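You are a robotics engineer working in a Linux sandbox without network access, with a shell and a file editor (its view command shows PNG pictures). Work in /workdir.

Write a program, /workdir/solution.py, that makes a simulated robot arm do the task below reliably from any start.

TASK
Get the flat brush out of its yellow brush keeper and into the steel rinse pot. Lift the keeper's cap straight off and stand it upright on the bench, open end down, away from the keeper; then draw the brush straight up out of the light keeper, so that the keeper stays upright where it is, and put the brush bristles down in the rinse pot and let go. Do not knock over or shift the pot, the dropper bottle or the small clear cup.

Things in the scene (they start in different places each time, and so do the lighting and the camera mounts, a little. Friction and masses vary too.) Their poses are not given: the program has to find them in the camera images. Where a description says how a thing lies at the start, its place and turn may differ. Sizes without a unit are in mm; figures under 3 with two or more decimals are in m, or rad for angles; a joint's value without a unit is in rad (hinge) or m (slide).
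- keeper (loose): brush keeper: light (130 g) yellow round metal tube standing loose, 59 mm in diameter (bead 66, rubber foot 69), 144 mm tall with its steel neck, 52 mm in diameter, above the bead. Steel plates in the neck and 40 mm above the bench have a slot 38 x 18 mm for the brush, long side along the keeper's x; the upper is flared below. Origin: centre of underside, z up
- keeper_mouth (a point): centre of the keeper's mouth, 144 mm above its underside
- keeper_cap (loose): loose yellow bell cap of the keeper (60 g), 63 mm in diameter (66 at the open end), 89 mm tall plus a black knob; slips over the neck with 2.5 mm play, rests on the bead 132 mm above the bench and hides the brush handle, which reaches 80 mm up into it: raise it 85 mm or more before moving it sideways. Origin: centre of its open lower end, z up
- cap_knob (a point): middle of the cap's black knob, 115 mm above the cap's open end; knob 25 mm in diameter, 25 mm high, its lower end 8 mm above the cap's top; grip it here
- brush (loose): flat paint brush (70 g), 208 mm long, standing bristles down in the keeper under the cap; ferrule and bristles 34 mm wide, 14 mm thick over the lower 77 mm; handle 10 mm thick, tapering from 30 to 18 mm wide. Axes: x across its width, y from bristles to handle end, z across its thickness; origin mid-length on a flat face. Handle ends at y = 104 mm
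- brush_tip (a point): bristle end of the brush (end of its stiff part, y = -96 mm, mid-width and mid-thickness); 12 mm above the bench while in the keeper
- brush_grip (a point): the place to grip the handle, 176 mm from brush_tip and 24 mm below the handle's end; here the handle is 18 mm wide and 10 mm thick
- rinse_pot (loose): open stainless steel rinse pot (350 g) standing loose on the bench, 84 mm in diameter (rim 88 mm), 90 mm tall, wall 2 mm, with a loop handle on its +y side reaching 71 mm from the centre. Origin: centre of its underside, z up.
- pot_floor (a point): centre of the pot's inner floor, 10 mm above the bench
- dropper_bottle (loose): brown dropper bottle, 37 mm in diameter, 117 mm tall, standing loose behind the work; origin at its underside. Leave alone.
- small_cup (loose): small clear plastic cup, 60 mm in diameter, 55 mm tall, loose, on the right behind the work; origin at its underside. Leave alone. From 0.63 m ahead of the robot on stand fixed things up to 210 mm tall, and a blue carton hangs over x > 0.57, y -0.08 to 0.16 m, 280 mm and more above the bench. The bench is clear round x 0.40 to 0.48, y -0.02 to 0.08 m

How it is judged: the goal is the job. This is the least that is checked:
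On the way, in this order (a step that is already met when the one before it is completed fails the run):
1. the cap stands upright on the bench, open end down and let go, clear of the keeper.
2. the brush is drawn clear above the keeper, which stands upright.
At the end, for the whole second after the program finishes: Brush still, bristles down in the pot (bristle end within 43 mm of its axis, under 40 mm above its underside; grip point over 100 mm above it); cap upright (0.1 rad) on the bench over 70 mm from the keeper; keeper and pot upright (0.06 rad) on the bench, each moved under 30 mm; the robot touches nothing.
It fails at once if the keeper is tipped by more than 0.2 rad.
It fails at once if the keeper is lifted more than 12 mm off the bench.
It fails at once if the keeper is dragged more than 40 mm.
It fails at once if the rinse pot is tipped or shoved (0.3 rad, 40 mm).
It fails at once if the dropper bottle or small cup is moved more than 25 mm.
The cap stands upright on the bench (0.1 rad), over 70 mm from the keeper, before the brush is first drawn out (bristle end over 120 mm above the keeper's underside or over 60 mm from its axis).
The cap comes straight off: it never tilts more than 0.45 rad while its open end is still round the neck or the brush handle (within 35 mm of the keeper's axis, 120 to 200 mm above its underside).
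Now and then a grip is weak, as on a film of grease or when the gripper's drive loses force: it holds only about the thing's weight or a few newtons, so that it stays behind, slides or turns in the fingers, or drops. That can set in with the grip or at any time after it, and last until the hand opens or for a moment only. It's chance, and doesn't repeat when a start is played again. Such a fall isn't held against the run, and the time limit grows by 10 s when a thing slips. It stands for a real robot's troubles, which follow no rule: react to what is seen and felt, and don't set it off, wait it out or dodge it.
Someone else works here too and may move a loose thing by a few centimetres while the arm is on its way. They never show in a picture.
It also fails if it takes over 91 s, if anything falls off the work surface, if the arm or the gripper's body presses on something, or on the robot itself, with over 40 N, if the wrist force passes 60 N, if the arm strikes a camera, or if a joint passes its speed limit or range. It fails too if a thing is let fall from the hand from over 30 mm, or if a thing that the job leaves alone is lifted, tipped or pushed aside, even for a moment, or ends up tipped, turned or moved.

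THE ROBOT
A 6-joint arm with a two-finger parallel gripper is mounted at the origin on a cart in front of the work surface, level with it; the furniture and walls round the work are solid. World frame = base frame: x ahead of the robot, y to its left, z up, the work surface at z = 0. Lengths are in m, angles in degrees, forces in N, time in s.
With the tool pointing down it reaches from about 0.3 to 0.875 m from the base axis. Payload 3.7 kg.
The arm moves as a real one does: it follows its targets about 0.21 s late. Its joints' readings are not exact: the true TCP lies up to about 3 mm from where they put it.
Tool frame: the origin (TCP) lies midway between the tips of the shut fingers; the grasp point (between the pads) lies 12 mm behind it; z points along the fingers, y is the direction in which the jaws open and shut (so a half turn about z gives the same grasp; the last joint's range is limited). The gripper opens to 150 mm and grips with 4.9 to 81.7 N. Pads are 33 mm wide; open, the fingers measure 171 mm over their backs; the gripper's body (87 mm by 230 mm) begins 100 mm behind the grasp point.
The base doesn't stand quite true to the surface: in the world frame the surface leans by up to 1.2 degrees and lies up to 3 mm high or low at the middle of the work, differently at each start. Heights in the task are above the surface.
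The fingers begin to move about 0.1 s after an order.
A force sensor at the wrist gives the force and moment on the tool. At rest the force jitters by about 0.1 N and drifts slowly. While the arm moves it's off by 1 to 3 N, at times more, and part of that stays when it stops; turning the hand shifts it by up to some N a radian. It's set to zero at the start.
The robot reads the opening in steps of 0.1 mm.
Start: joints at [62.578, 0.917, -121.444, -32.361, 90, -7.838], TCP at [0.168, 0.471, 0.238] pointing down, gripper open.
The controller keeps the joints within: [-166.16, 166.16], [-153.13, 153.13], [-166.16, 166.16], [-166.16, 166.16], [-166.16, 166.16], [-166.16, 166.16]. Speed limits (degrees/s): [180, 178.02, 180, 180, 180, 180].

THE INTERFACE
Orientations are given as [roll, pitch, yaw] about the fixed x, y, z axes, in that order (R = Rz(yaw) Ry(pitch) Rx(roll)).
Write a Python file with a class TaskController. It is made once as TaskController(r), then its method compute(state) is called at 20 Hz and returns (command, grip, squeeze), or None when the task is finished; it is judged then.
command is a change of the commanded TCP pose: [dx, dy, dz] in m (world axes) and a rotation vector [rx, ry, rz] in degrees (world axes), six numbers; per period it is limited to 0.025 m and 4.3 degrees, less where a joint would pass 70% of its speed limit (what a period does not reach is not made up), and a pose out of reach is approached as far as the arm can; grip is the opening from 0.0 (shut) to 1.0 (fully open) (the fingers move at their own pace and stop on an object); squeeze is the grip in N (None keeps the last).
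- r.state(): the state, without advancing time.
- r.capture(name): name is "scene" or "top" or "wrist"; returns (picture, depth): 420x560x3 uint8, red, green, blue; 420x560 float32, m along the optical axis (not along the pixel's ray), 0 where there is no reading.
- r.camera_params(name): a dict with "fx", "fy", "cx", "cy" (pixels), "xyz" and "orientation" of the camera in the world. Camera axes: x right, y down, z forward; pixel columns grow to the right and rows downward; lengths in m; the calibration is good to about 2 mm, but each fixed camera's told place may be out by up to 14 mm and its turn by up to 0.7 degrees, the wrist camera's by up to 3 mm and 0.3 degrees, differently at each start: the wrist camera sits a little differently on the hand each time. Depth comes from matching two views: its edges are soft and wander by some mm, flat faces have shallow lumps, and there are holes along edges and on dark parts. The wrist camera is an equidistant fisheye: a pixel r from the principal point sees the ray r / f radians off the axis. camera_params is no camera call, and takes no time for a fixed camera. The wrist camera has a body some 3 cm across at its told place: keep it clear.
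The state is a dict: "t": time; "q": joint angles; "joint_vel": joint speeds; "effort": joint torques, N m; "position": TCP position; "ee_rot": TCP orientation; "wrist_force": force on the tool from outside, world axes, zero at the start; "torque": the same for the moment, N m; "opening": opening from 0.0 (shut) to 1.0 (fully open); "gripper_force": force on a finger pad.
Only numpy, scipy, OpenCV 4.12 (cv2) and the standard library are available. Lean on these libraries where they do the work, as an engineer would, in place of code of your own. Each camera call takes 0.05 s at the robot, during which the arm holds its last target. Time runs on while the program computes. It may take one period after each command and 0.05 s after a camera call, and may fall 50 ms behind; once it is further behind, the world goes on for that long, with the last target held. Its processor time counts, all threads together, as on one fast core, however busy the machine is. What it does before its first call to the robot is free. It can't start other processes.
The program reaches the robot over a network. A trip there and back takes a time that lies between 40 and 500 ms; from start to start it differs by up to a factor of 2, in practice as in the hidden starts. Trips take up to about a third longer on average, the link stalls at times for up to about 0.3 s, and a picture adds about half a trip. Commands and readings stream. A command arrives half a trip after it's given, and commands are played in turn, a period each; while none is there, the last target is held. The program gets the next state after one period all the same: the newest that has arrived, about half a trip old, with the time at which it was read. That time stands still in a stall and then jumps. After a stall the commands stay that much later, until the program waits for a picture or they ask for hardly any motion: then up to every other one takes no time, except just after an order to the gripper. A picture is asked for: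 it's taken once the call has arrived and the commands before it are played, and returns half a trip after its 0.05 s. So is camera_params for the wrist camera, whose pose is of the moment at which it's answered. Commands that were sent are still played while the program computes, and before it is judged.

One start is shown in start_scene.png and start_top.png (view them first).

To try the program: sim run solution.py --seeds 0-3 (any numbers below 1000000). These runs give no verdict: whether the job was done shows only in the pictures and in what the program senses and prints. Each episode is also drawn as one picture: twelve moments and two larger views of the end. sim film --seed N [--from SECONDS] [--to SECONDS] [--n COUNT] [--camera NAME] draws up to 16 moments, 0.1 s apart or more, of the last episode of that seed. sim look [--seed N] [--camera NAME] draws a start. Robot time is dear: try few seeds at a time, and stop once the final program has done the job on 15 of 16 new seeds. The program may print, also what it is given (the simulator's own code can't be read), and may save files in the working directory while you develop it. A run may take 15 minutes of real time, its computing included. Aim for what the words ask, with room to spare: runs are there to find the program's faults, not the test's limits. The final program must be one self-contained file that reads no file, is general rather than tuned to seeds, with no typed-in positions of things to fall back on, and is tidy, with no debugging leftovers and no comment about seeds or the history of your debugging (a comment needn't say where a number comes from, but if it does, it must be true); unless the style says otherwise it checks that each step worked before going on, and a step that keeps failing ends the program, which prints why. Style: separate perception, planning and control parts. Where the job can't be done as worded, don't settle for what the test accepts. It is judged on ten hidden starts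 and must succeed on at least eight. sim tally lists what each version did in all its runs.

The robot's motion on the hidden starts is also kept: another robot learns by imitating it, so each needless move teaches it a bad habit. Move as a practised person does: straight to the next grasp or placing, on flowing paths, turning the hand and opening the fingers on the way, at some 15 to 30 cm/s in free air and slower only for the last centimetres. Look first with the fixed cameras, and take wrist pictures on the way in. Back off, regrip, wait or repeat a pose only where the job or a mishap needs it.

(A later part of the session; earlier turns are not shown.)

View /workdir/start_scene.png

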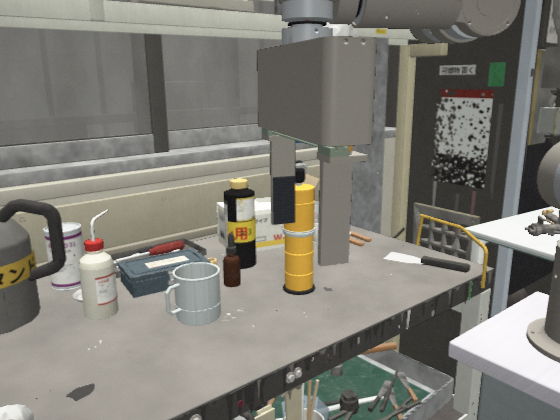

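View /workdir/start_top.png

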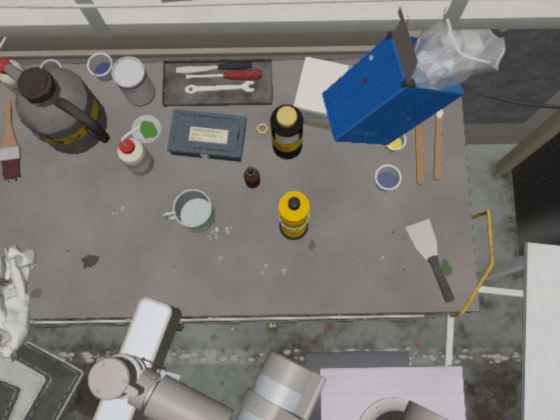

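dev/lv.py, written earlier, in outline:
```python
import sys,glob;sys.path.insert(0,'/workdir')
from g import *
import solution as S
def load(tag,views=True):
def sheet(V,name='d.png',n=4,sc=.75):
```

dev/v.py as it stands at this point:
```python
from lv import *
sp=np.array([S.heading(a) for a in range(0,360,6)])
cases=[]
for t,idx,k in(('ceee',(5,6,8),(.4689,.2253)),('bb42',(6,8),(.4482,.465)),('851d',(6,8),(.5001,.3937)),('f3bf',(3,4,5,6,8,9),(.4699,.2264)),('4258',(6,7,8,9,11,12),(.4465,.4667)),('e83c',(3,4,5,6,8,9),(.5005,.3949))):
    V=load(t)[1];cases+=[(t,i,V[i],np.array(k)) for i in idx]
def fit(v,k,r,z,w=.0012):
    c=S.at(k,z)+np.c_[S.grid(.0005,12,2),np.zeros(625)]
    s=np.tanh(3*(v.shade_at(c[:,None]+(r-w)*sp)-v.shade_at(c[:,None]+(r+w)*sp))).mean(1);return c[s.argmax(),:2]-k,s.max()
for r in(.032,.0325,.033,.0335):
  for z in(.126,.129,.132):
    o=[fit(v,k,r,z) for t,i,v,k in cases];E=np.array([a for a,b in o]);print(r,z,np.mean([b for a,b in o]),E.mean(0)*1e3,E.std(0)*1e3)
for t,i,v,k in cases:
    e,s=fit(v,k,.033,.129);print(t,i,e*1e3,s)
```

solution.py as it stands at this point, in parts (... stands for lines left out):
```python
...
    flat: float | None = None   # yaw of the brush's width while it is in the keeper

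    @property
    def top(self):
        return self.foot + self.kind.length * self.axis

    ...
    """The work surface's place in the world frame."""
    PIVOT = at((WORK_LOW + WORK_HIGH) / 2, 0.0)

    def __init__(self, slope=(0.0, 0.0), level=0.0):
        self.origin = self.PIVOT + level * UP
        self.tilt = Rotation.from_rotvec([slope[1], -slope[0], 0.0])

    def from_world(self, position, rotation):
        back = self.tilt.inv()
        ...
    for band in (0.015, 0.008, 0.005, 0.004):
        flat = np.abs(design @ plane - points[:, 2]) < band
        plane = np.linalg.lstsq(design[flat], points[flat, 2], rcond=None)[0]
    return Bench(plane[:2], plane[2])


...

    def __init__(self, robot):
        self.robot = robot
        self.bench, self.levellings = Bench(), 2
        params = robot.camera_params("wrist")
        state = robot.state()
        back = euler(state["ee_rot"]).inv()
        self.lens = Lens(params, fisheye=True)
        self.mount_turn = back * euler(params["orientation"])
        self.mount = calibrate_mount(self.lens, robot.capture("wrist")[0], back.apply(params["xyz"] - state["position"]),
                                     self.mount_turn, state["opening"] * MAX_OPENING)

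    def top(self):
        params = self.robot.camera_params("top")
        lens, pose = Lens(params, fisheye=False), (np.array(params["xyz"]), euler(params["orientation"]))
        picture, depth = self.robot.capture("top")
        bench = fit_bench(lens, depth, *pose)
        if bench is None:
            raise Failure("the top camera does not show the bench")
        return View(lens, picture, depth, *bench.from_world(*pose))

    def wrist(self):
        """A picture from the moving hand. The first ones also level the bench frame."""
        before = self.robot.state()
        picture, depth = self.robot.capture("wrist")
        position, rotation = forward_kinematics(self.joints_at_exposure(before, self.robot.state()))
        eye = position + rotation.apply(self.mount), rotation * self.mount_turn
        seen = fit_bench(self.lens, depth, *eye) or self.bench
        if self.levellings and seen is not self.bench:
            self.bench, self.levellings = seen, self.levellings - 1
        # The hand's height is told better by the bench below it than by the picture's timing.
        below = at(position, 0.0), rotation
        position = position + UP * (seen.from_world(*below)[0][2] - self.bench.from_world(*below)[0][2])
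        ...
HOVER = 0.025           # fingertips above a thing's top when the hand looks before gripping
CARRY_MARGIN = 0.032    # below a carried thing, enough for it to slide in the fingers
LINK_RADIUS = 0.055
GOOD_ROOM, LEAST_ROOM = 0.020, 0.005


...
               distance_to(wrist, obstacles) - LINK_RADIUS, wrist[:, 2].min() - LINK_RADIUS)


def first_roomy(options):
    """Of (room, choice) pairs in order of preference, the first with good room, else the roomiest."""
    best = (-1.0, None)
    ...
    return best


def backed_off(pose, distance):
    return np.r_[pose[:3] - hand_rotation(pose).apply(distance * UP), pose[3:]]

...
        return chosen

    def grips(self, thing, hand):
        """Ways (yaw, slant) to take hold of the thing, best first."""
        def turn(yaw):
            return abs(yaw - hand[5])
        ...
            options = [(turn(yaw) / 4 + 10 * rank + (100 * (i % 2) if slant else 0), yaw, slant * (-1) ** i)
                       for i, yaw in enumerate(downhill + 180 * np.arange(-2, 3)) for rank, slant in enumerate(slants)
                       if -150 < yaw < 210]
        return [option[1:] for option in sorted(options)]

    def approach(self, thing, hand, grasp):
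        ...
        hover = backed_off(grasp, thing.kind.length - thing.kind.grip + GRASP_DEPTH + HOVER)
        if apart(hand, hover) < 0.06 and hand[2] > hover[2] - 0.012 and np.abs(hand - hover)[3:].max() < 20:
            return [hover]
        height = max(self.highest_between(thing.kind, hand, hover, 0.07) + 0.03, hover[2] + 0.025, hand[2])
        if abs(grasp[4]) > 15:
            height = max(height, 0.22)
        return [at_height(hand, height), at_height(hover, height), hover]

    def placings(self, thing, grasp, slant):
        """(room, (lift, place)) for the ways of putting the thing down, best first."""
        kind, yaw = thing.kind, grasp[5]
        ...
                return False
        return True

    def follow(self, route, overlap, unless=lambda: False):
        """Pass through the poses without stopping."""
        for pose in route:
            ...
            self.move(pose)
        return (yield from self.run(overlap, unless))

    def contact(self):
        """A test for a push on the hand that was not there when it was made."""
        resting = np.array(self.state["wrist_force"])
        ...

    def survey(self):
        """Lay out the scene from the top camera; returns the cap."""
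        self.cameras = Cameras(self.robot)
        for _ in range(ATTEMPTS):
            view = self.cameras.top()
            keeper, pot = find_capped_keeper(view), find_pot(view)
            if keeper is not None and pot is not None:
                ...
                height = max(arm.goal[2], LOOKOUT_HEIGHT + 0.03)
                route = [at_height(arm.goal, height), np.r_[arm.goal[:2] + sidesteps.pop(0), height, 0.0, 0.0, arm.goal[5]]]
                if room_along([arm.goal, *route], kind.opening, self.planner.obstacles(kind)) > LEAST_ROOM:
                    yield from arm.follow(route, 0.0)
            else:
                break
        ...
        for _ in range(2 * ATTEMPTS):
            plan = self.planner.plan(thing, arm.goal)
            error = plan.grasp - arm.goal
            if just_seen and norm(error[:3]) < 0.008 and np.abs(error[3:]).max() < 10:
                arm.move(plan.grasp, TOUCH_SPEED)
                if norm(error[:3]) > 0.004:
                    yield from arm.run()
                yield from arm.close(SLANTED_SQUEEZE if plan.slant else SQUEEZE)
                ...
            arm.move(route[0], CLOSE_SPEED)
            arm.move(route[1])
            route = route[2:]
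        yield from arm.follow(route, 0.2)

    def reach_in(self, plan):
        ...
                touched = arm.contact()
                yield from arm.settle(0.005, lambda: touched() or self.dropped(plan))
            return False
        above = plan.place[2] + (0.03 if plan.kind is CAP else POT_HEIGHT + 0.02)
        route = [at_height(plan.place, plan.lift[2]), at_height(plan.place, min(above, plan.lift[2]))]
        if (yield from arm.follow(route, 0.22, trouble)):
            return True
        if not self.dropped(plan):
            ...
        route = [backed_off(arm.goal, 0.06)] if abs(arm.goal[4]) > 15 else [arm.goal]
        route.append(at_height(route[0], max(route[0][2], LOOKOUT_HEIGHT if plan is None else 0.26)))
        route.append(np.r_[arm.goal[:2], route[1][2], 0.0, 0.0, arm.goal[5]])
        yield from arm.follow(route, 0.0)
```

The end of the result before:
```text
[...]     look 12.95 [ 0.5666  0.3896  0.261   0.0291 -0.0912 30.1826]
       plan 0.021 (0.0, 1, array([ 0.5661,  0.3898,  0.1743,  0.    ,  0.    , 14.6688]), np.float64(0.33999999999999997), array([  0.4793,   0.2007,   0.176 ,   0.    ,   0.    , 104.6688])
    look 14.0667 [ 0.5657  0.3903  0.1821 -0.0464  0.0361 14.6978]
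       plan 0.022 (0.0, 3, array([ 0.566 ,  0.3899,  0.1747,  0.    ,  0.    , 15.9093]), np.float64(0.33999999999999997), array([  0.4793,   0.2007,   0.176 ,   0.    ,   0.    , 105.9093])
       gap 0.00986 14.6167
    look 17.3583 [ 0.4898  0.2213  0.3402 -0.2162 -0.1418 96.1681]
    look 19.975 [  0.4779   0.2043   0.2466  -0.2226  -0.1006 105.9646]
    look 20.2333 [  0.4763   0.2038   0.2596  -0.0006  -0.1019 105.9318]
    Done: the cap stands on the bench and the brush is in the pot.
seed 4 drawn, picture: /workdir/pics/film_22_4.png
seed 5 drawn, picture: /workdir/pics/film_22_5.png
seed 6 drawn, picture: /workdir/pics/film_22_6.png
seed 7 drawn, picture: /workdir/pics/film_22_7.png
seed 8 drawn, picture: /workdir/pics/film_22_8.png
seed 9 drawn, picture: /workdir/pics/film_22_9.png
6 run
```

```bash
cd /workdir/dev; cat > v.py <<'E'
from lv import *
for k in range(6):
    d=pickle.load(open(f'p{k}.pkl','rb'));im,dep,p=d['wrist'];s=d['state'];lens=S.Lens(p,True);Rt=S.euler(s['ee_rot'])
    told=Rt.inv().apply(p['xyz']-s['position']);mt=Rt.inv()*S.euler(p['orientation']);m=S.calibrate_mount(lens,im,told,mt,.15)
    b=S.fit_bench(lens,dep,s['position']+Rt.apply(m),Rt*mt);print(k,(m-told)*1e3,b.tilt.as_rotvec(degrees=True),b.origin[2])
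E
python3 v.py; python3 -c "
from lv import *
speedplot(['c13f','0442','3c80','3fe6'])"
```

View /workdir/dev/w.png

```text
0 [ 2.   -1.25 -2.  ] [ 0.5929 -0.4453  0.    ] 0.0026916593135654955
1 [ 1.    1.25 -1.25] [-0.3042  0.9174  0.    ] 0.0015980629629930134
2 [ 1.25 -1.5  -0.75] [0.5029 0.1452 0.    ] 0.0006641046076288123
3 [-0.25 -0.75 -0.5 ] [ 0.1    -1.1199  0.    ] -0.005458111664525777
4 [-2.25 -1.5  -2.75] [ 0.781  -0.0815  0.    ] -0.00037233708590634663
5 [-1.   -0.75 -4.  ] [-0.4265  0.6386  0.    ] 0.0037715804075199467
```

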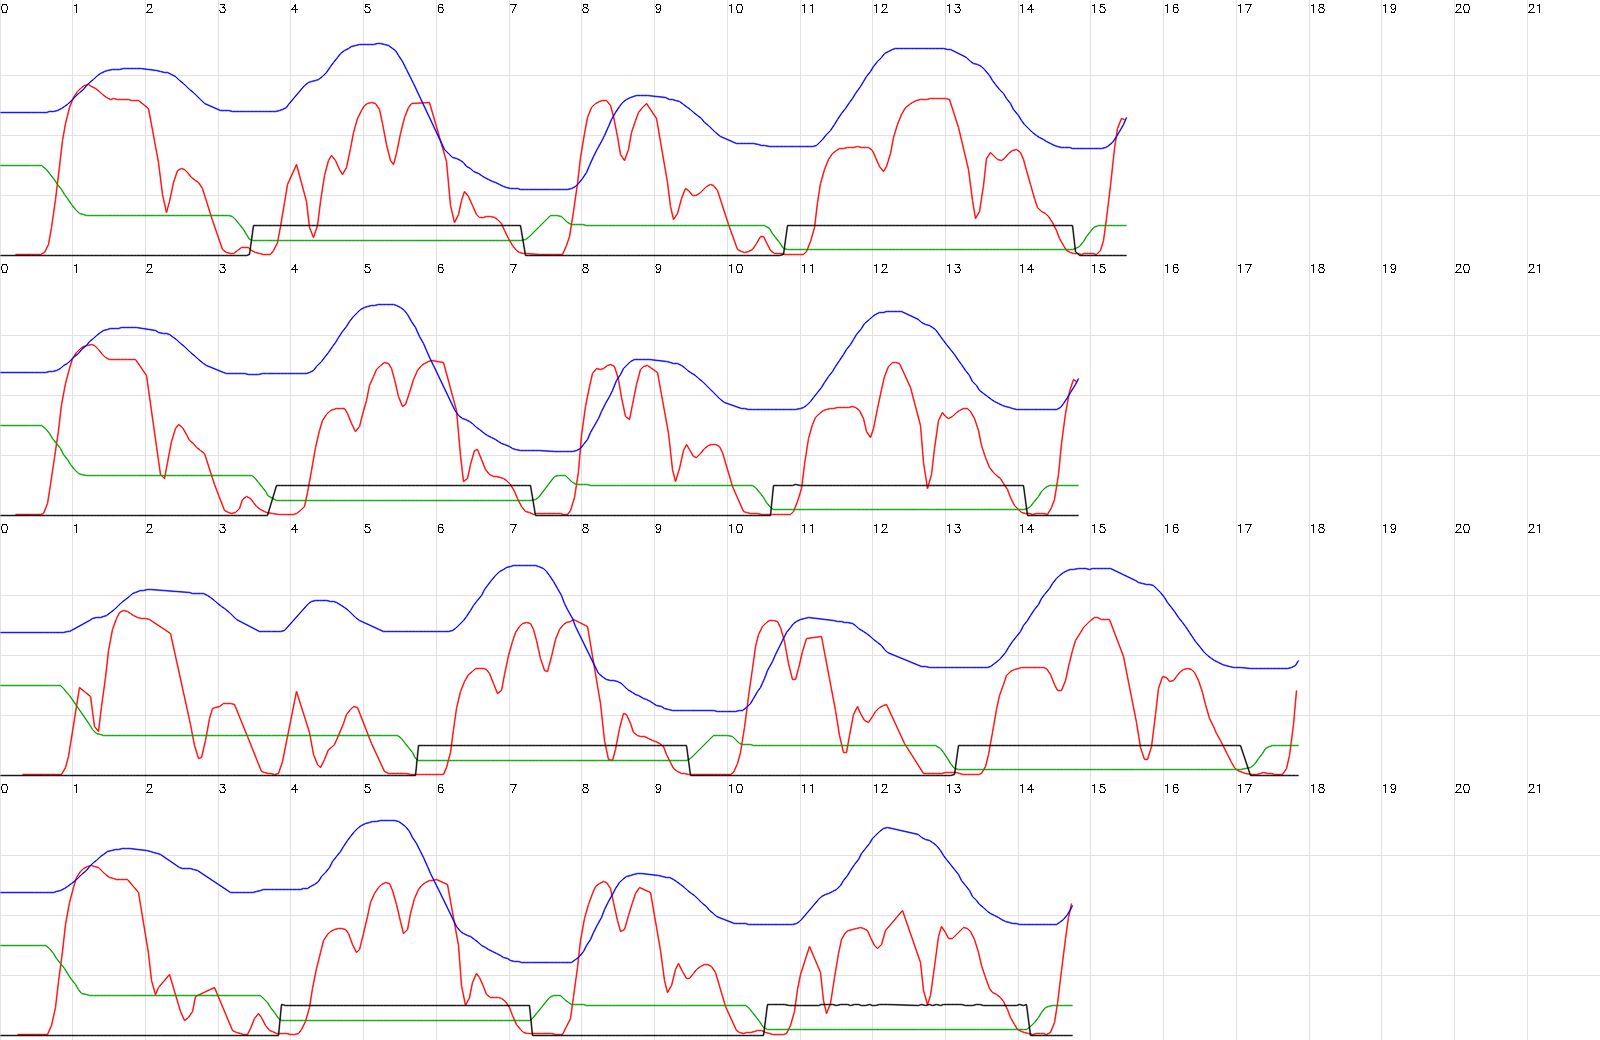

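```bash
cd /workdir; cat > dev/ed.py <<'E'
class Ed:
    def __init__(s,p='/workdir/solution.py'):s.p=p;s.s=open(p).read()
    def rep(s,a,b):
        assert s.s.count(a)==1,(s.s.count(a),a);s.s=s.s.replace(a,b)
    def between(s,a,b,new):
        assert s.s.count(a)==1,(s.s.count(a),a)
        i=s.s.index(a);j=s.s.index(b,i) if b else len(s.s);s.s=s.s[:i]+new+s.s[j:]
    def save(s):open(s.p,'w').write(s.s)
E
python3 - <<'E'
import sys;sys.path.insert(0,'dev')
from ed import Ed
e=Ed();rep=e.rep;between=e.between
rep('''    def __init__(self, slope=(0.0, 0.0), level=0.0):
        self.origin = self.PIVOT + level * UP
        self.tilt = Rotation.from_rotvec([slope[1], -slope[0], 0.0])
''','''    def __init__(self, plane=(0.0, 0.0, 0.0)):
        """plane: the slopes along x and y, and the height at PIVOT."""
        self.plane = np.array(plane)
        self.origin = self.PIVOT + plane[2] * UP
        self.tilt = Rotation.from_rotvec([plane[1], -plane[0], 0.0])
''')
rep("return Bench(plane[:2], plane[2])","return Bench(plane)")
between("        self.bench, self.levellings","    def top(self)",'''        params = robot.camera_params("wrist")
        picture, depth = robot.capture("wrist")
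        state = robot.state()
        hand = euler(state["ee_rot"])
        self.lens = Lens(params, fisheye=True)
        self.mount_turn = hand.inv() * euler(params["orientation"])
        self.mount = calibrate_mount(self.lens, picture, hand.inv().apply(params["xyz"] - state["position"]),
                                     self.mount_turn, state["opening"] * MAX_OPENING)
        print("mount", 1000 * (self.mount - hand.inv().apply(params["xyz"] - state["position"])))
        self.bench, self.bench_weight = Bench(), 0.0
        self.measure_bench(depth, state["position"], hand, travel=0.0)

    def measure_bench(self, depth, position, rotation, travel):
        """Average a picture's bench into the bench frame, the less the further the hand moved meanwhile."""
        seen = fit_bench(self.lens, depth, position + rotation.apply(self.mount), rotation * self.mount_turn)
        if seen is None:
            return self.bench
        weight = (0.002 + 0.15 * travel) ** -2
        self.bench_weight += weight
        self.bench = Bench(self.bench.plane + (seen.plane - self.bench.plane) * weight / self.bench_weight)
        return seen

''')
between('''        """A picture from the moving hand. The''',"        # The hand's height",'''        """A picture from the hand, which may be moving."""
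        before = self.robot.state()
        picture, depth = self.robot.capture("wrist")
        after = self.robot.state()
        position, rotation = forward_kinematics(self.joints_at_exposure(before, after))
        seen = self.measure_bench(depth, position, rotation, norm(after["position"] - before["position"]))
''')
between("def first_roomy","def backed_off",'''def crowding(room):
    """Cost of a tight route, in degrees of hand turning that are worth spending to avoid it."""
    return np.inf if room < LEAST_ROOM else 60.0 * max(GOOD_ROOM - room, 0.0) / (GOOD_ROOM - LEAST_ROOM)


def cheapest(options, work_out):
    """Options are (base cost, ...); work_out(...) gives (further cost, result). Returns (cost, result)."""
    best = (np.inf, None)
    for base, *option in sorted(options, key=lambda option: option[0]):
        if base >= best[0]:
            break
        further, result = work_out(*option)
        if base + further < best[0]:
            best = (base + further, result)
    return best


''')
rep("GOOD_ROOM, LEAST_ROOM = 0.020, 0.005","GOOD_ROOM, LEAST_ROOM = 0.020, 0.007")
rep('"""Ways (yaw, slant) to take hold of the thing, best first."""','"""Ways (cost, yaw, slant) to take hold of the thing."""')
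rep("        return [option[1:] for option in sorted(options)]","        return options")
rep("hover[2] + 0.025, hand[2])","hover[2] + 0.04, hand[2])")
between("    def placings(self","# ----",'''    def placing(self, thing, grasp, slant):
        """Cost and (lift, place) of the best way to put the thing down."""
        kind, yaw, obstacles = thing.kind, grasp[5], self.obstacles(thing.kind)
        feet = [at(spot, 0.001) for spot in self.cap_spots(grasp, yaw)] if kind is CAP else [at(self.pot, POT_FLOOR + 0.002)]
        free = holding_pose(kind, at(self.keeper, 0.0), yaw, 0.0, slant) if self.in_keeper(thing) else grasp

        def work_out(foot, turn):
            place = holding_pose(kind, foot, yaw + turn, 0.0, slant)
            if not solve_wrist(place[None])[0]:
                return np.inf, None
            tallest = self.highest_between(kind, grasp, place, kind.length if slant else 0.06)
            lift = at_height(free, max(tallest + CARRY_MARGIN + place[2] - foot[2], grasp[2] + 0.03))
            route = [grasp, lift, at_height(place, lift[2]), place, backed_off(place, 0.05)]
            return crowding(room_along(route, kind.opening, obstacles)), (lift, place)

        turns = np.arange(-180, 181, 20) if slant else np.arange(-90, 91, 15)
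        return cheapest([(abs(turn) / (4 if slant else 1) + 5 * rank, foot, turn)
                         for rank, foot in enumerate(feet) for turn in turns], work_out)

    def plan(self, thing, hand):
        kind = thing.kind

        def work_out(yaw, slant):
            grasp = holding_pose(kind, thing.foot, yaw, thing.lean(yaw), slant)
            approach = self.approach(thing, hand, grasp)
            cost = crowding(room_along([*approach, grasp], kind.opening, self.obstacles(kind)))
            further, put = self.placing(thing, grasp, slant) if cost < np.inf else (np.inf, None)
            return cost + further, put and Plan(kind, slant, approach, grasp, *put)

        cost, plan = cheapest(self.grips(thing, hand), work_out)
        print("   plan", round(cost), plan and (plan.slant, len(plan.approach), plan.grasp, round(plan.lift[2], 3), plan.place))
        if plan is None:
            raise Failure(f"there is no room to take the {kind.name} from where it is")
        return plan


''')
rep("round(cost),","np.round(cost),")
between("    def follow(self","    def contact",'''    def follow(self, route, overlap=0.0, unless=lambda: False, last_speed=FREE_SPEED):
        """Pass through the poses without stopping."""
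        for pose in route:
            if not (yield from self.run(RAMP, unless)):
                return False
            self.move(pose, last_speed if pose is route[-1] else FREE_SPEED)
        return (yield from self.run(overlap, unless))

''')
rep("yield from arm.follow(route, 0.2)","yield from arm.follow(route, 0.18, last_speed=CLOSE_SPEED)")
rep("arm.follow(route, 0.22, trouble)","arm.follow(route, 0.2, trouble, FREE_SPEED if plan.kind is CAP else DRAW_SPEED)")
rep("(0.03 if plan.kind is CAP else POT_HEIGHT + 0.02)","(0.03 if plan.kind is CAP else POT_HEIGHT + 0.01)")
rep('''            if just_seen and norm(error[:3]) < 0.008 and np.abs(error[3:]).max() < 10:
''','''            ahead, aside, deeper = np.abs(hand_rotation(plan.grasp).inv().apply(error[:3]))
            if just_seen and ahead < 0.03 and aside < 0.015 and deeper < 0.012 and np.abs(error[3:]).max() < 15:
''')
rep("if norm(error[:3]) > 0.004:","if norm(error[:3]) > 0.004 or norm(error[3:]) > 6:")
rep("        self.cameras = Cameras(self.robot)\n","        self.cameras = Cameras(self.robot)\n        self.arm.use_bench(self.cameras.bench)\n")
e.s=e.s.replace("arm.follow(route, 0.0)","arm.follow(route)")
e.save()
E
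cat > dev/inj.py <<'E'
exec(open('/workdir/dev/wrap.py').read())
import json,random
Base=TaskController
class TaskController(Base):
    """development only: lets go once, some periods after the first grip of a thing"""
    def inject(s,st,o):
        if not hasattr(s,'n'):
            c=json.load(open('/workdir/dev/inj.json'));s.kind=c['kind'];s.n=random.SystemRandom().randint(*c['n']);s.k=None;print('inject',s.kind,s.n)
        g=st['opening']*.15
        if s.k is None and st['gripper_force']>10 and (g>.02)==(s.kind=='cap'):s.k=0;s.g=g
        if s.k is not None:
            s.k+=1
            if s.n<=s.k<s.n+5:return o[0],(s.g+.004)/.15,o[2]
        return o
E
echo '{"kind":"cap","n":[12,26]}' > dev/inj.json
cat > dev/show.sh <<'E'
grep -v -E "^       (pot|keeper|potted|handle|yaw) |drawn, pic|printed:" /workdir/dev/out.txt | sed 's/array//g;s/np.float64//g;s/  */ /g' | cut -c1-170
E
sim run dev/inj.py --seeds 10-13 > dev/out.txt; sh dev/show.sh; tail -5 dev/out.txt
```

```text
seed 10: ran (24.67 s)
 peaks (forces smoothed over 0.04 s; joint_speed as a share of its limit): {'wrist_N': 2.65, 'joint_speed': 0.39}
 log 18669_5840
 plan 0.032 (0.0, 3, ([0.4317, 0.2275, 0.235 , 0. , 0. , 0. ]), (0.34700000000000003), ([0.428, 0.066, 0.104, 0. , 0. , 0. ]))
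 inject cap 14
 look 2.1917 [ 0.3759 0.2782 0.3106 -0.4549 -0.875 13.8397]
 cap [0.4391 0.2262 0.1333] [-0.0106 0.0103 0.9999] 0.9676375404530745
 plan 0.032 (0.0, 1, ([0.4396, 0.2278, 0.2359, 0. , 0. , 0. ]), (0.34700000000000003), ([0.428, 0.066, 0.104, 0. , 0. , 0. ]))
 look 3.0917 [ 0.4388 0.2281 0.2446 -0.0668 0.0174 -0.0085]
 cap [0.4421 0.2185 0.1334] [0.0116 0.0154 0.9998] 0.9742765273311897
 plan 0.023 (0.0, 3, ([0.4433, 0.2191, 0.2359, 0. , 0. , 0. ]), (0.34700000000000003), ([0.444, 0.066, 0.104, 0. , 0. , 0. ]))
 look 3.675 [ 0.4389 0.2277 0.2558 -0.104 0.1696 -0.0049]
 cap [0.4431 0.2189 0.1331] [ 0.0068 -0.0114 0.9999] 0.9688473520249221
 plan 0.024 (0.0, 1, ([0.4436, 0.2192, 0.2359, 0. , 0. , 0. ]), (0.34700000000000003), ([0.444, 0.066, 0.104, 0. , 0. , 0. ]))
 look 4.6083 [ 0.4428 0.219 0.2416 -0.0773 0.1592 -0.0094]
 cap [0.4425 0.2179 0.1334] [0.0058 0.0151 0.9999] 0.9712460063897763
 plan 0.023 (0.0, 3, ([0.4432, 0.2191, 0.2359, 0. , 0. , 0. ]), (0.34700000000000003), ([0.444, 0.066, 0.104, 0. , 0. , 0. ]))
 gap 0.024592 5.1083
 No firm hold on the cap. 6.4583
 look 7.2083 [ 0.4439 0.0811 0.3452 0.0077 0.015 -0.0266]
 cap [0.4412 0.2211 0.1336] [-0.004 -0.0295 0.9996] 0.9457831325301205
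 The cap does not stand clear of the keeper: taking it again.
 plan 0.024 (0.0, 3, ([0.4419, 0.2192, 0.2359, 0. , 0. , 0. ]), (0.34700000000000003), ([0.444, 0.066, 0.104, 0. , 0. , 0. ]))
 look 8.2667 [ 0.4441 0.2019 0.3377 0.0763 -0.4082 0.1396]
 cap [0.4414 0.2194 0.1334] [0.0154 0.0021 0.9999] 0.934375
 plan 0.024 (0.0, 1, ([0.4422, 0.2192, 0.2359, 0. , 0. , 0. ]), (0.34700000000000003), ([0.444, 0.066, 0.104, 0. , 0. , 0. ]))
 look 9.2083 [ 0.4421 0.219 0.2425 -0.0414 0.0428 -0.0293]
 cap [0.4418 0.2182 0.1332] [ 0.0086 -0.0001 1. ] 0.9711538461538461
 plan 0.024 (0.0, 3, ([0.4421, 0.2194, 0.236 , 0. , 0. , 0. ]), (0.34700000000000003), ([0.444, 0.066, 0.104, 0. , 0. , 0. ]))
 gap 0.024592 9.7083
 look 12.05 [ 0.4462 0.0666 0.2062 0.0263 -0.207 0.0036]
 slide -0.0004681330600815603
 look 13.5917 [ 0.4443 0.0661 0.1037 -0.0011 -0.089 -0.0073]
 cap [0.4438 0.0652 0.0006] [0.0034 0.0082 1. ] 0.9807073954983923
 plan 0.008 (0.0, 3, ([ 0.4404, 0.2205, 0.1761, 0. , -0.391 , 58.1091]), (0.33999999999999997), ([ 0.47 , 0.438 , 0.176 , 0. , 0. , 58.1091]))
 look 15.3833 [ 0.4413 0.1751 0.2623 -0.0488 -0.2925 41.2641]
 plan 0.024 (0.0, 3, ([ 0.4434, 0.2181, 0.177 , 0. , 0. , 144.7962]), (0.33999999999999997), ([ 0.4713, 0.4373, 0.176 , 0. , 0. , 144.7962]))
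 look 16.9583 [ 0.4425 0.2192 0.2635 -0.0945 -0.1148 126.9239]
 plan 0.033 (0.0, 1, ([ 0.443 , 0.2183, 0.1766, 0. , 0. , 146.1124]), (0.33999999999999997), ([ 0.4733, 0.436 , 0.176 , 0. , 0. , 146.1124]))
 look 18.0083 [ 0.443 0.2182 0.1833 0.0354 -0.1028 146.0519]
 plan 0.033 (0.0, 3, ([ 0.4432, 0.2188, 0.1768, 0. , 0. , 145.7773]), (0.33999999999999997), ([ 0.4733, 0.436 , 0.176 , 0. , 0. , 145.7773]))
 gap 0.00986 18.5083
 look 20.7 [ 0.469 0.3944 0.341 -0.1492 0.0637 145.8012]
 look 23.1417 [ 0.4727 0.4344 0.2452 -0.1966 0.0246 145.8108]
 look 23.325 [ 0.472 0.4338 0.2575 -0.108 -0.0068 145.8285]
 Done: the cap stands on the bench and the brush is in the pot.
seed 11: ran (27.79 s)
 peaks (forces smoothed over 0.04 s; joint_speed as a share of its limit): {'wrist_N': 2.22, 'joint_speed': 0.46}
 log 18669_f72e
 plan 0.022 (0.0, 3, ([0.4701, 0.3637, 0.235 , 0. , 0. , 0. ]), (0.34700000000000003), ([0.46 , 0.514, 0.104, 0. , 0. , 0. ]))
 inject cap 17
 look 2.15 [ 0.4133 0.3813 0.3196 1.039 0.0171 13.909 ]
 cap [0.4961 0.3637 0.1335] [-0.0138 0.0103 0.9999] 0.8817891373801917
 plan 0.026 (0.0, 1, ([0.4992, 0.3633, 0.2358, 0. , 0. , 0. ]), (0.34700000000000003), ([0.476, 0.514, 0.104, 0. , 0. , 0. ]))
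 look 3.2 [ 0.4984 0.3635 0.2421 -0.016 -0.0633 -0.0234]
 cap [0.497 0.3644 0.1331] [-0.0025 -0.0064 1. ] 0.9685534591194969
 plan 0.026 (0.0, 3, ([0.4975, 0.3643, 0.2358, 0. , 0. , 0. ]), (0.34700000000000003), ([0.476, 0.514, 0.104, 0. , 0. , 0. ]))
 gap 0.024592 3.75
 No firm hold on the cap. 5.1917
 look 5.8167 [ 0.4761 0.5106 0.3327 -0.0776 0.0591 0.0001]
 cap [0.4983 0.3566 0.1486] [ 0.3397 -0.3796 0.8605] 0.9936305732484076
 look 6.0583 [ 0.4765 0.5121 0.3329 0.0258 -0.0656 -0.0465]
 cap [0.4992 0.3566 0.15 ] [ 0.4358 -0.3476 0.8302] 0.9873817034700315
 look 6.2917 [ 0.4763 0.5126 0.3322 0.0037 -0.0404 -0.0121]
 cap [0.4994 0.3576 0.1504] [ 0.4459 -0.368 0.816 ] 0.987460815047022
 The cap does not stand clear of the keeper: taking it again.
 plan 0.026 ((25.428515306441334), 3, ([ 0.5491, 0.3166, 0.2325, 0. , -9.8889, 140.4683]), (0.36972960381335335), ([ 0.48 , 0.5107, 0.1052, 0. , 25.4285, 140.4683]))
 look 8.7917 [ 0.5518 0.3253 0.333 -0.2092 -8.9973 131.4004]
 cap [0.5 0.3594 0.1501] [ 0.4388 -0.3673 0.8201] 0.9967213114754099
 plan 0.027 ((25.13196407208803), 1, ([ 0.5489, 0.3184, 0.2326, 0. , -9.7735, 140.0692]), (0.36970308020786385), ([ 0.4799, 0.5107, 0.1051, 0. , 25.132 , 140.0692]))
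 look 9.8083 [ 0.55 0.3171 0.2407 0.0549 -9.8268 140.048 ]
 cap [0.499 0.3581 0.1501] [ 0.4369 -0.3648 0.8222] 0.9967741935483871
 plan 0.029 ((24.97981619122061), 3, ([ 0.5477, 0.3175, 0.2329, 0. , -9.7144, 140.1344]), (0.3696895849870009), ([ 0.4799, 0.5108, 0.1051, 0. , 24.9798, 140.1344]))
 gap 0.024244000000000005 10.3667
 look 13.2833 [ 0.4794 0.5118 0.2029 -0.0391 24.9262 140.1697]
 slide 0.003584748403572341
 look 16.3833 [ 0.4782 0.512 0.2591 0.1147 2.3807 140.0998]
 cap [0.4994 0.4987 0.0007] [-0.0173 0.0005 0.9998] 0.9560117302052786
 look 16.6333 [ 0.4797 0.511 0.2597 0.0367 0.2057 140.1217]
 cap [0.4997 0.4982 0.001 ] [-0.0163 0.0135 0.9998] 0.9550898203592815
 plan 0.024 (0.0, 3, ([ 0.4899, 0.3852, 0.1685, 0. , 8.7332, 112.7731]), (0.33999999999999997), ([ 0.4093, 0.2173, 0.176 , 0. , 0. , 112.7731]))
 look 17.4833 [ 0.4839 0.4459 0.2603 0.1814 4.7927 124.8855]
 brown [0.6038 0.2993 0.0512] [-0.0191 0.1182 0.9928] 0.07467556566905889 0.012041184138984185
 brown [0.6228 0.5726 0.1428] [-0.0167 0.7143 0.6996] 0.020526334122924483 0.004010710152398203
 No firm hold on the brush. 17.4833
 look 18.3917 [ 0.4875 0.3947 0.2788 -0.2043 3.0713 112.7461]
 look 18.6083 [ 0.4868 0.3935 0.2804 0.0039 0.4126 112.7082]
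 The brush is not in the pot: taking it again.
 plan 0.032 (0.0, 3, ([ 0.4973, 0.3636, 0.176 , 0. , 0.7357, 170.8509]), (0.33999999999999997), ([ 0.4093, 0.2173, 0.176 , 0. , 0. , 170.8509]))
 look 19.875 [ 0.4947 0.3715 0.2809 -0.173 0.5579 157.1908]
 plan 0.032 (0.0, 1, ([ 0.4974, 0.3646, 0.1766, 0. , 1.0198, 170.8298]), (0.33999999999999997), ([ 0.4087, 0.218 , 0.176 , 0. , 0. , 170.8298]))
 look 20.9917 [ 0.4972 0.3649 0.1837 -0.0065 0.9528 170.8521]
 plan 0.032 (0.0, 3, ([ 0.4957, 0.3641, 0.1766, 0. , 0.8528, 169.4447]), (0.33999999999999997), ([ 0.4087, 0.218 , 0.176 , 0. , 0. , 169.4447]))
 gap 0.00986 21.5417
 look 23.625 [ 0.4273 0.2466 0.3419 -0.1245 0.0959 169.4146]
 look 26.1833 [ 0.4114 0.2193 0.2463 -0.0931 0.0958 169.3971]
 look 26.425 [ 0.41 0.2191 0.2596 -0.0356 0.0041 169.3979]
 Done: the cap stands on the bench and the brush is in the pot.
seed 12: ran (24.22 s)
 peaks (forces smoothed over 0.04 s; joint_speed as a share of its limit): {'wrist_N': 2.26, 'joint_speed': 0.39}
 log 18669_93ed
 plan 0.032 (0.0, 3, ([0.4733, 0.3679, 0.235 , 0. , 0. , 0. ]), (0.34700000000000003), ([0.46 , 0.53 , 0.104, 0. , 0. , 0. ]))
 inject cap 14
 look 2.0417 [ 0.4161 0.3862 0.3167 0.8925 0.2535 14.1142]
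 cap [0.4808 0.3639 0.133 ] [-0.0032 0.0034 1. ] 0.9628482972136223
 plan 0.025 (0.0, 1, ([0.4798, 0.3648, 0.2358, 0. , 0. , 0. ]), (0.34700000000000003), ([0.46 , 0.514, 0.104, 0. , 0. , 0. ]))
 look 3.1333 [ 0.4798 0.3657 0.2388 -0.0659 -0.0117 0.0261]
 cap [0.4799 0.3645 0.1332] [0.0013 0.0044 1. ] 0.9614147909967846
 plan 0.025 (0.0, 3, ([0.4804, 0.3646, 0.2358, 0. , 0. , 0. ]), (0.34700000000000003), ([0.46 , 0.514, 0.104, 0. , 0. , 0. ]))
 gap 0.024592 3.8917
 No firm hold on the cap. 5.1417
 look 5.7083 [ 0.4657 0.4776 0.3537 0.0591 -0.1448 0.0092]
 cap [0.4811 0.3579 0.1387] [-0.0253 -0.3489 0.9368] 0.9966996699669967
 look 5.9083 [ 0.4654 0.4797 0.3535 0.0272 -0.1347 -0.0572]
 cap [0.4807 0.3578 0.1387] [-0.0227 -0.3551 0.9345] 0.9900662251655629
 The cap does not stand clear of the keeper: taking it again.
 plan 0.014 (0.0, 3, ([ 0.4783, 0.3212, 0.2349, 0. , -20.8467, 86.344 ]), (0.34700000000000003), ([ 0.46 , 0.514, 0.104, 0. , 0. , 86.344]))
 look 8.5 [ 0.479 0.3075 0.3401 -0.3616 -20.5798 84.8656]
 cap [0.4794 0.3564 0.1381] [-0.0193 -0.3365 0.9415] 0.954954954954955
 plan 0.015 (0.0, 1, ([ 0.4774, 0.3217, 0.2351, 0. , -19.6993, 86.7165]), (0.34700000000000003), ([ 0.46 , 0.514 , 0.104 , 0. , 0. , 86.7165]))
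 look 9.4833 [ 0.4774 0.3199 0.2461 0.0904 -19.7649 86.7131]
 cap [0.4798 0.357 0.1385] [-0.0252 -0.3308 0.9434] 0.941747572815534
 plan 0.021 (0.0, 3, ([ 0.4773, 0.3229, 0.2357, 0. , -19.3729, 85.6484]), (0.34700000000000003), ([ 0.46 , 0.514 , 0.104 , 0. , 0. , 85.6484]))
 gap 0.024592 9.9833
 look 12.35 [ 0.4605 0.5154 0.2105 -0.0141 -0.0865 85.6493]
 slide 0.004719774276487482
 look 13.7167 [ 0.4605 0.5146 0.1141 -0.0499 -0.122 85.6419]
 cap [0.4574 0.5128 0.0014] [0.0298 0.0379 0.9988] 0.9465408805031447
 plan 0.012 (0.0, 3, ([ 0.4804, 0.3646, 0.176 , 0. , 0. , 85.6484]), (0.33999999999999997), ([ 0.4933, 0.2167, 0.176 , 0. , 0. , 115.6484]))
 look 15.225 [ 0.4732 0.4279 0.2674 -0.0461 -0.0778 85.7002]
 plan 0.032 (0.0, 3, ([ 0.4795, 0.365 , 0.1757, 0. , 0.284 , 159.2501]), (0.33999999999999997), ([ 0.4933, 0.2167, 0.176 , 0. , 0. , 159.2501]))
 look 16.6333 [ 0.4803 0.3654 0.2669 -0.0578 0.1006 144.1853]
 plan 0.032 (0.0, 1, ([ 0.4803, 0.3647, 0.1762, 0. , 0. , 156.0583]), (0.33999999999999997), ([ 0.4927, 0.2173, 0.176 , 0. , 0. , 156.0583]))
 look 17.7083 [ 0.4799 0.3651 0.1861 0.1146 -0.166 156.1279]
 plan 0.033 (0.0, 3, ([ 0.4803, 0.3646, 0.1766, 0. , 0. , 156.7867]), (0.33999999999999997), ([ 0.4927, 0.2173, 0.176 , 0. , 0. , 156.7867]))
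 gap 0.009976 18.2
 look 20.175 [ 0.4912 0.2508 0.3441 -0.0349 -0.0272 156.7166]
 look 22.6417 [ 0.4969 0.2208 0.2499 -0.1385 0.0498 156.7453]
 look 22.8667 [ 0.4957 0.2205 0.2628 -0.0548 -0.0447 156.7388]
 Done: the cap stands on the bench and the brush is in the pot.
seed 13: ran (8.51 s, 0.06 s of it while the program computed)
 peaks (forces smoothed over 0.04 s; joint_speed as a share of its limit): {'wrist_N': 1.62, 'joint_speed': 0.18}
 log 18669_13ca
 plan 0.021 (0.0, 3, ([0.5381, 0.3976, 0.235 , 0. , 0. , 0. ]), (0.34700000000000003), ([0.508, 0.546, 0.104, 0. , 0. , 0. ]))
 inject cap 20
 look 2.275 [ 0.4806 0.4097 0.3113 0.0202 -0.6895 10.5446]
 cap [0.5301 0.3933 0.132 ] [-0.0016 0.0082 1. ] 0.950920245398773
 plan 0.027 (0.0, 1, ([0.5307, 0.3947, 0.2347, 0. , 0. , 0. ]), (0.34700000000000003), ([0.508, 0.546, 0.104, 0. , 0. , 0. ]))
 look 3.2583 [ 0.5301 0.3949 0.2418 -0.0335 -0.0771 0.0191]
 cap [0.5314 0.393 0.1321] [0.0034 0.0051 1. ] 0.939297124600639
 plan 0.027 (0.0, 3, ([0.5322, 0.3936, 0.2346, 0. , 0. , 0. ]), (0.34700000000000003), ([0.508, 0.546, 0.104, 0. , 0. , 0. ]))
 gap 0.024592 3.7583
 No firm hold on the cap. 5.3083
 look 5.8917 [ 0.5086 0.5448 0.3102 -0.076 -0.0343 -0.0518]
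 cap [0.5878 0.4717 0.0318] [-0.5041 0.8636 -0.0093] 0.9879518072289156
 look 6.1083 [ 0.5087 0.5461 0.3094 0.045 -0.1755 -0.0291]
 cap [0.5979 0.4764 0.0316] [-0.5174 0.8557 -0.0082] 0.9880952380952381
 look 6.3083 [ 0.5084 0.5464 0.3085 0.0086 -0.1318 -0.0132]
 cap [0.5933 0.4649 0.0313] [-0.5037 0.8639 -0.0005] 1.0
 look 6.525 [ 0.5083 0.5464 0.3082 -0.0253 -0.1008 -0.0064]
 cap [0.5967 0.4762 0.0315] [-0.5066 0.8621 -0.0106] 0.9910979228486647
 look 6.7417 [ 0.5083 0.5465 0.3081 -0.0052 -0.115 0.0047]
 cap [0.5956 0.4662 0.031 ] [-0.517 0.856 -0.0015] 0.9940476190476191
 look 7.1 [ 0.5082 0.5465 0.3081 -0.0132 -0.0947 -0.0026]
 cap [0.5948 0.4656 0.0313] [-0.5059 0.8625 -0.0087] 1.0
 The cap does not stand clear of the keeper: taking it again.
 plan -1.0 None
 Stopped: there is no room to take the cap from where it is.
4 run
seed 10 drawn, picture: /workdir/pics/film_26_10.png
seed 11 drawn, picture: /workdir/pics/film_26_11.png
seed 12 drawn, picture: /workdir/pics/film_26_12.png
seed 13 drawn, picture: /workdir/pics/film_26_13.png
4 run
Traceback (most recent call last):
  File "<stdin>", line 14, in <module>
  File "/workdir/dev/ed.py", line 6, in between
    assert s.s.count(a)==1,(s.s.count(a),a)
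           ^^^^^^^^^^^^^^^
AssertionError: (2, '        self.bench, self.levellings')
```

View /workdir/pics/film_26_11.png

View /workdir/pics/film_26_13.png

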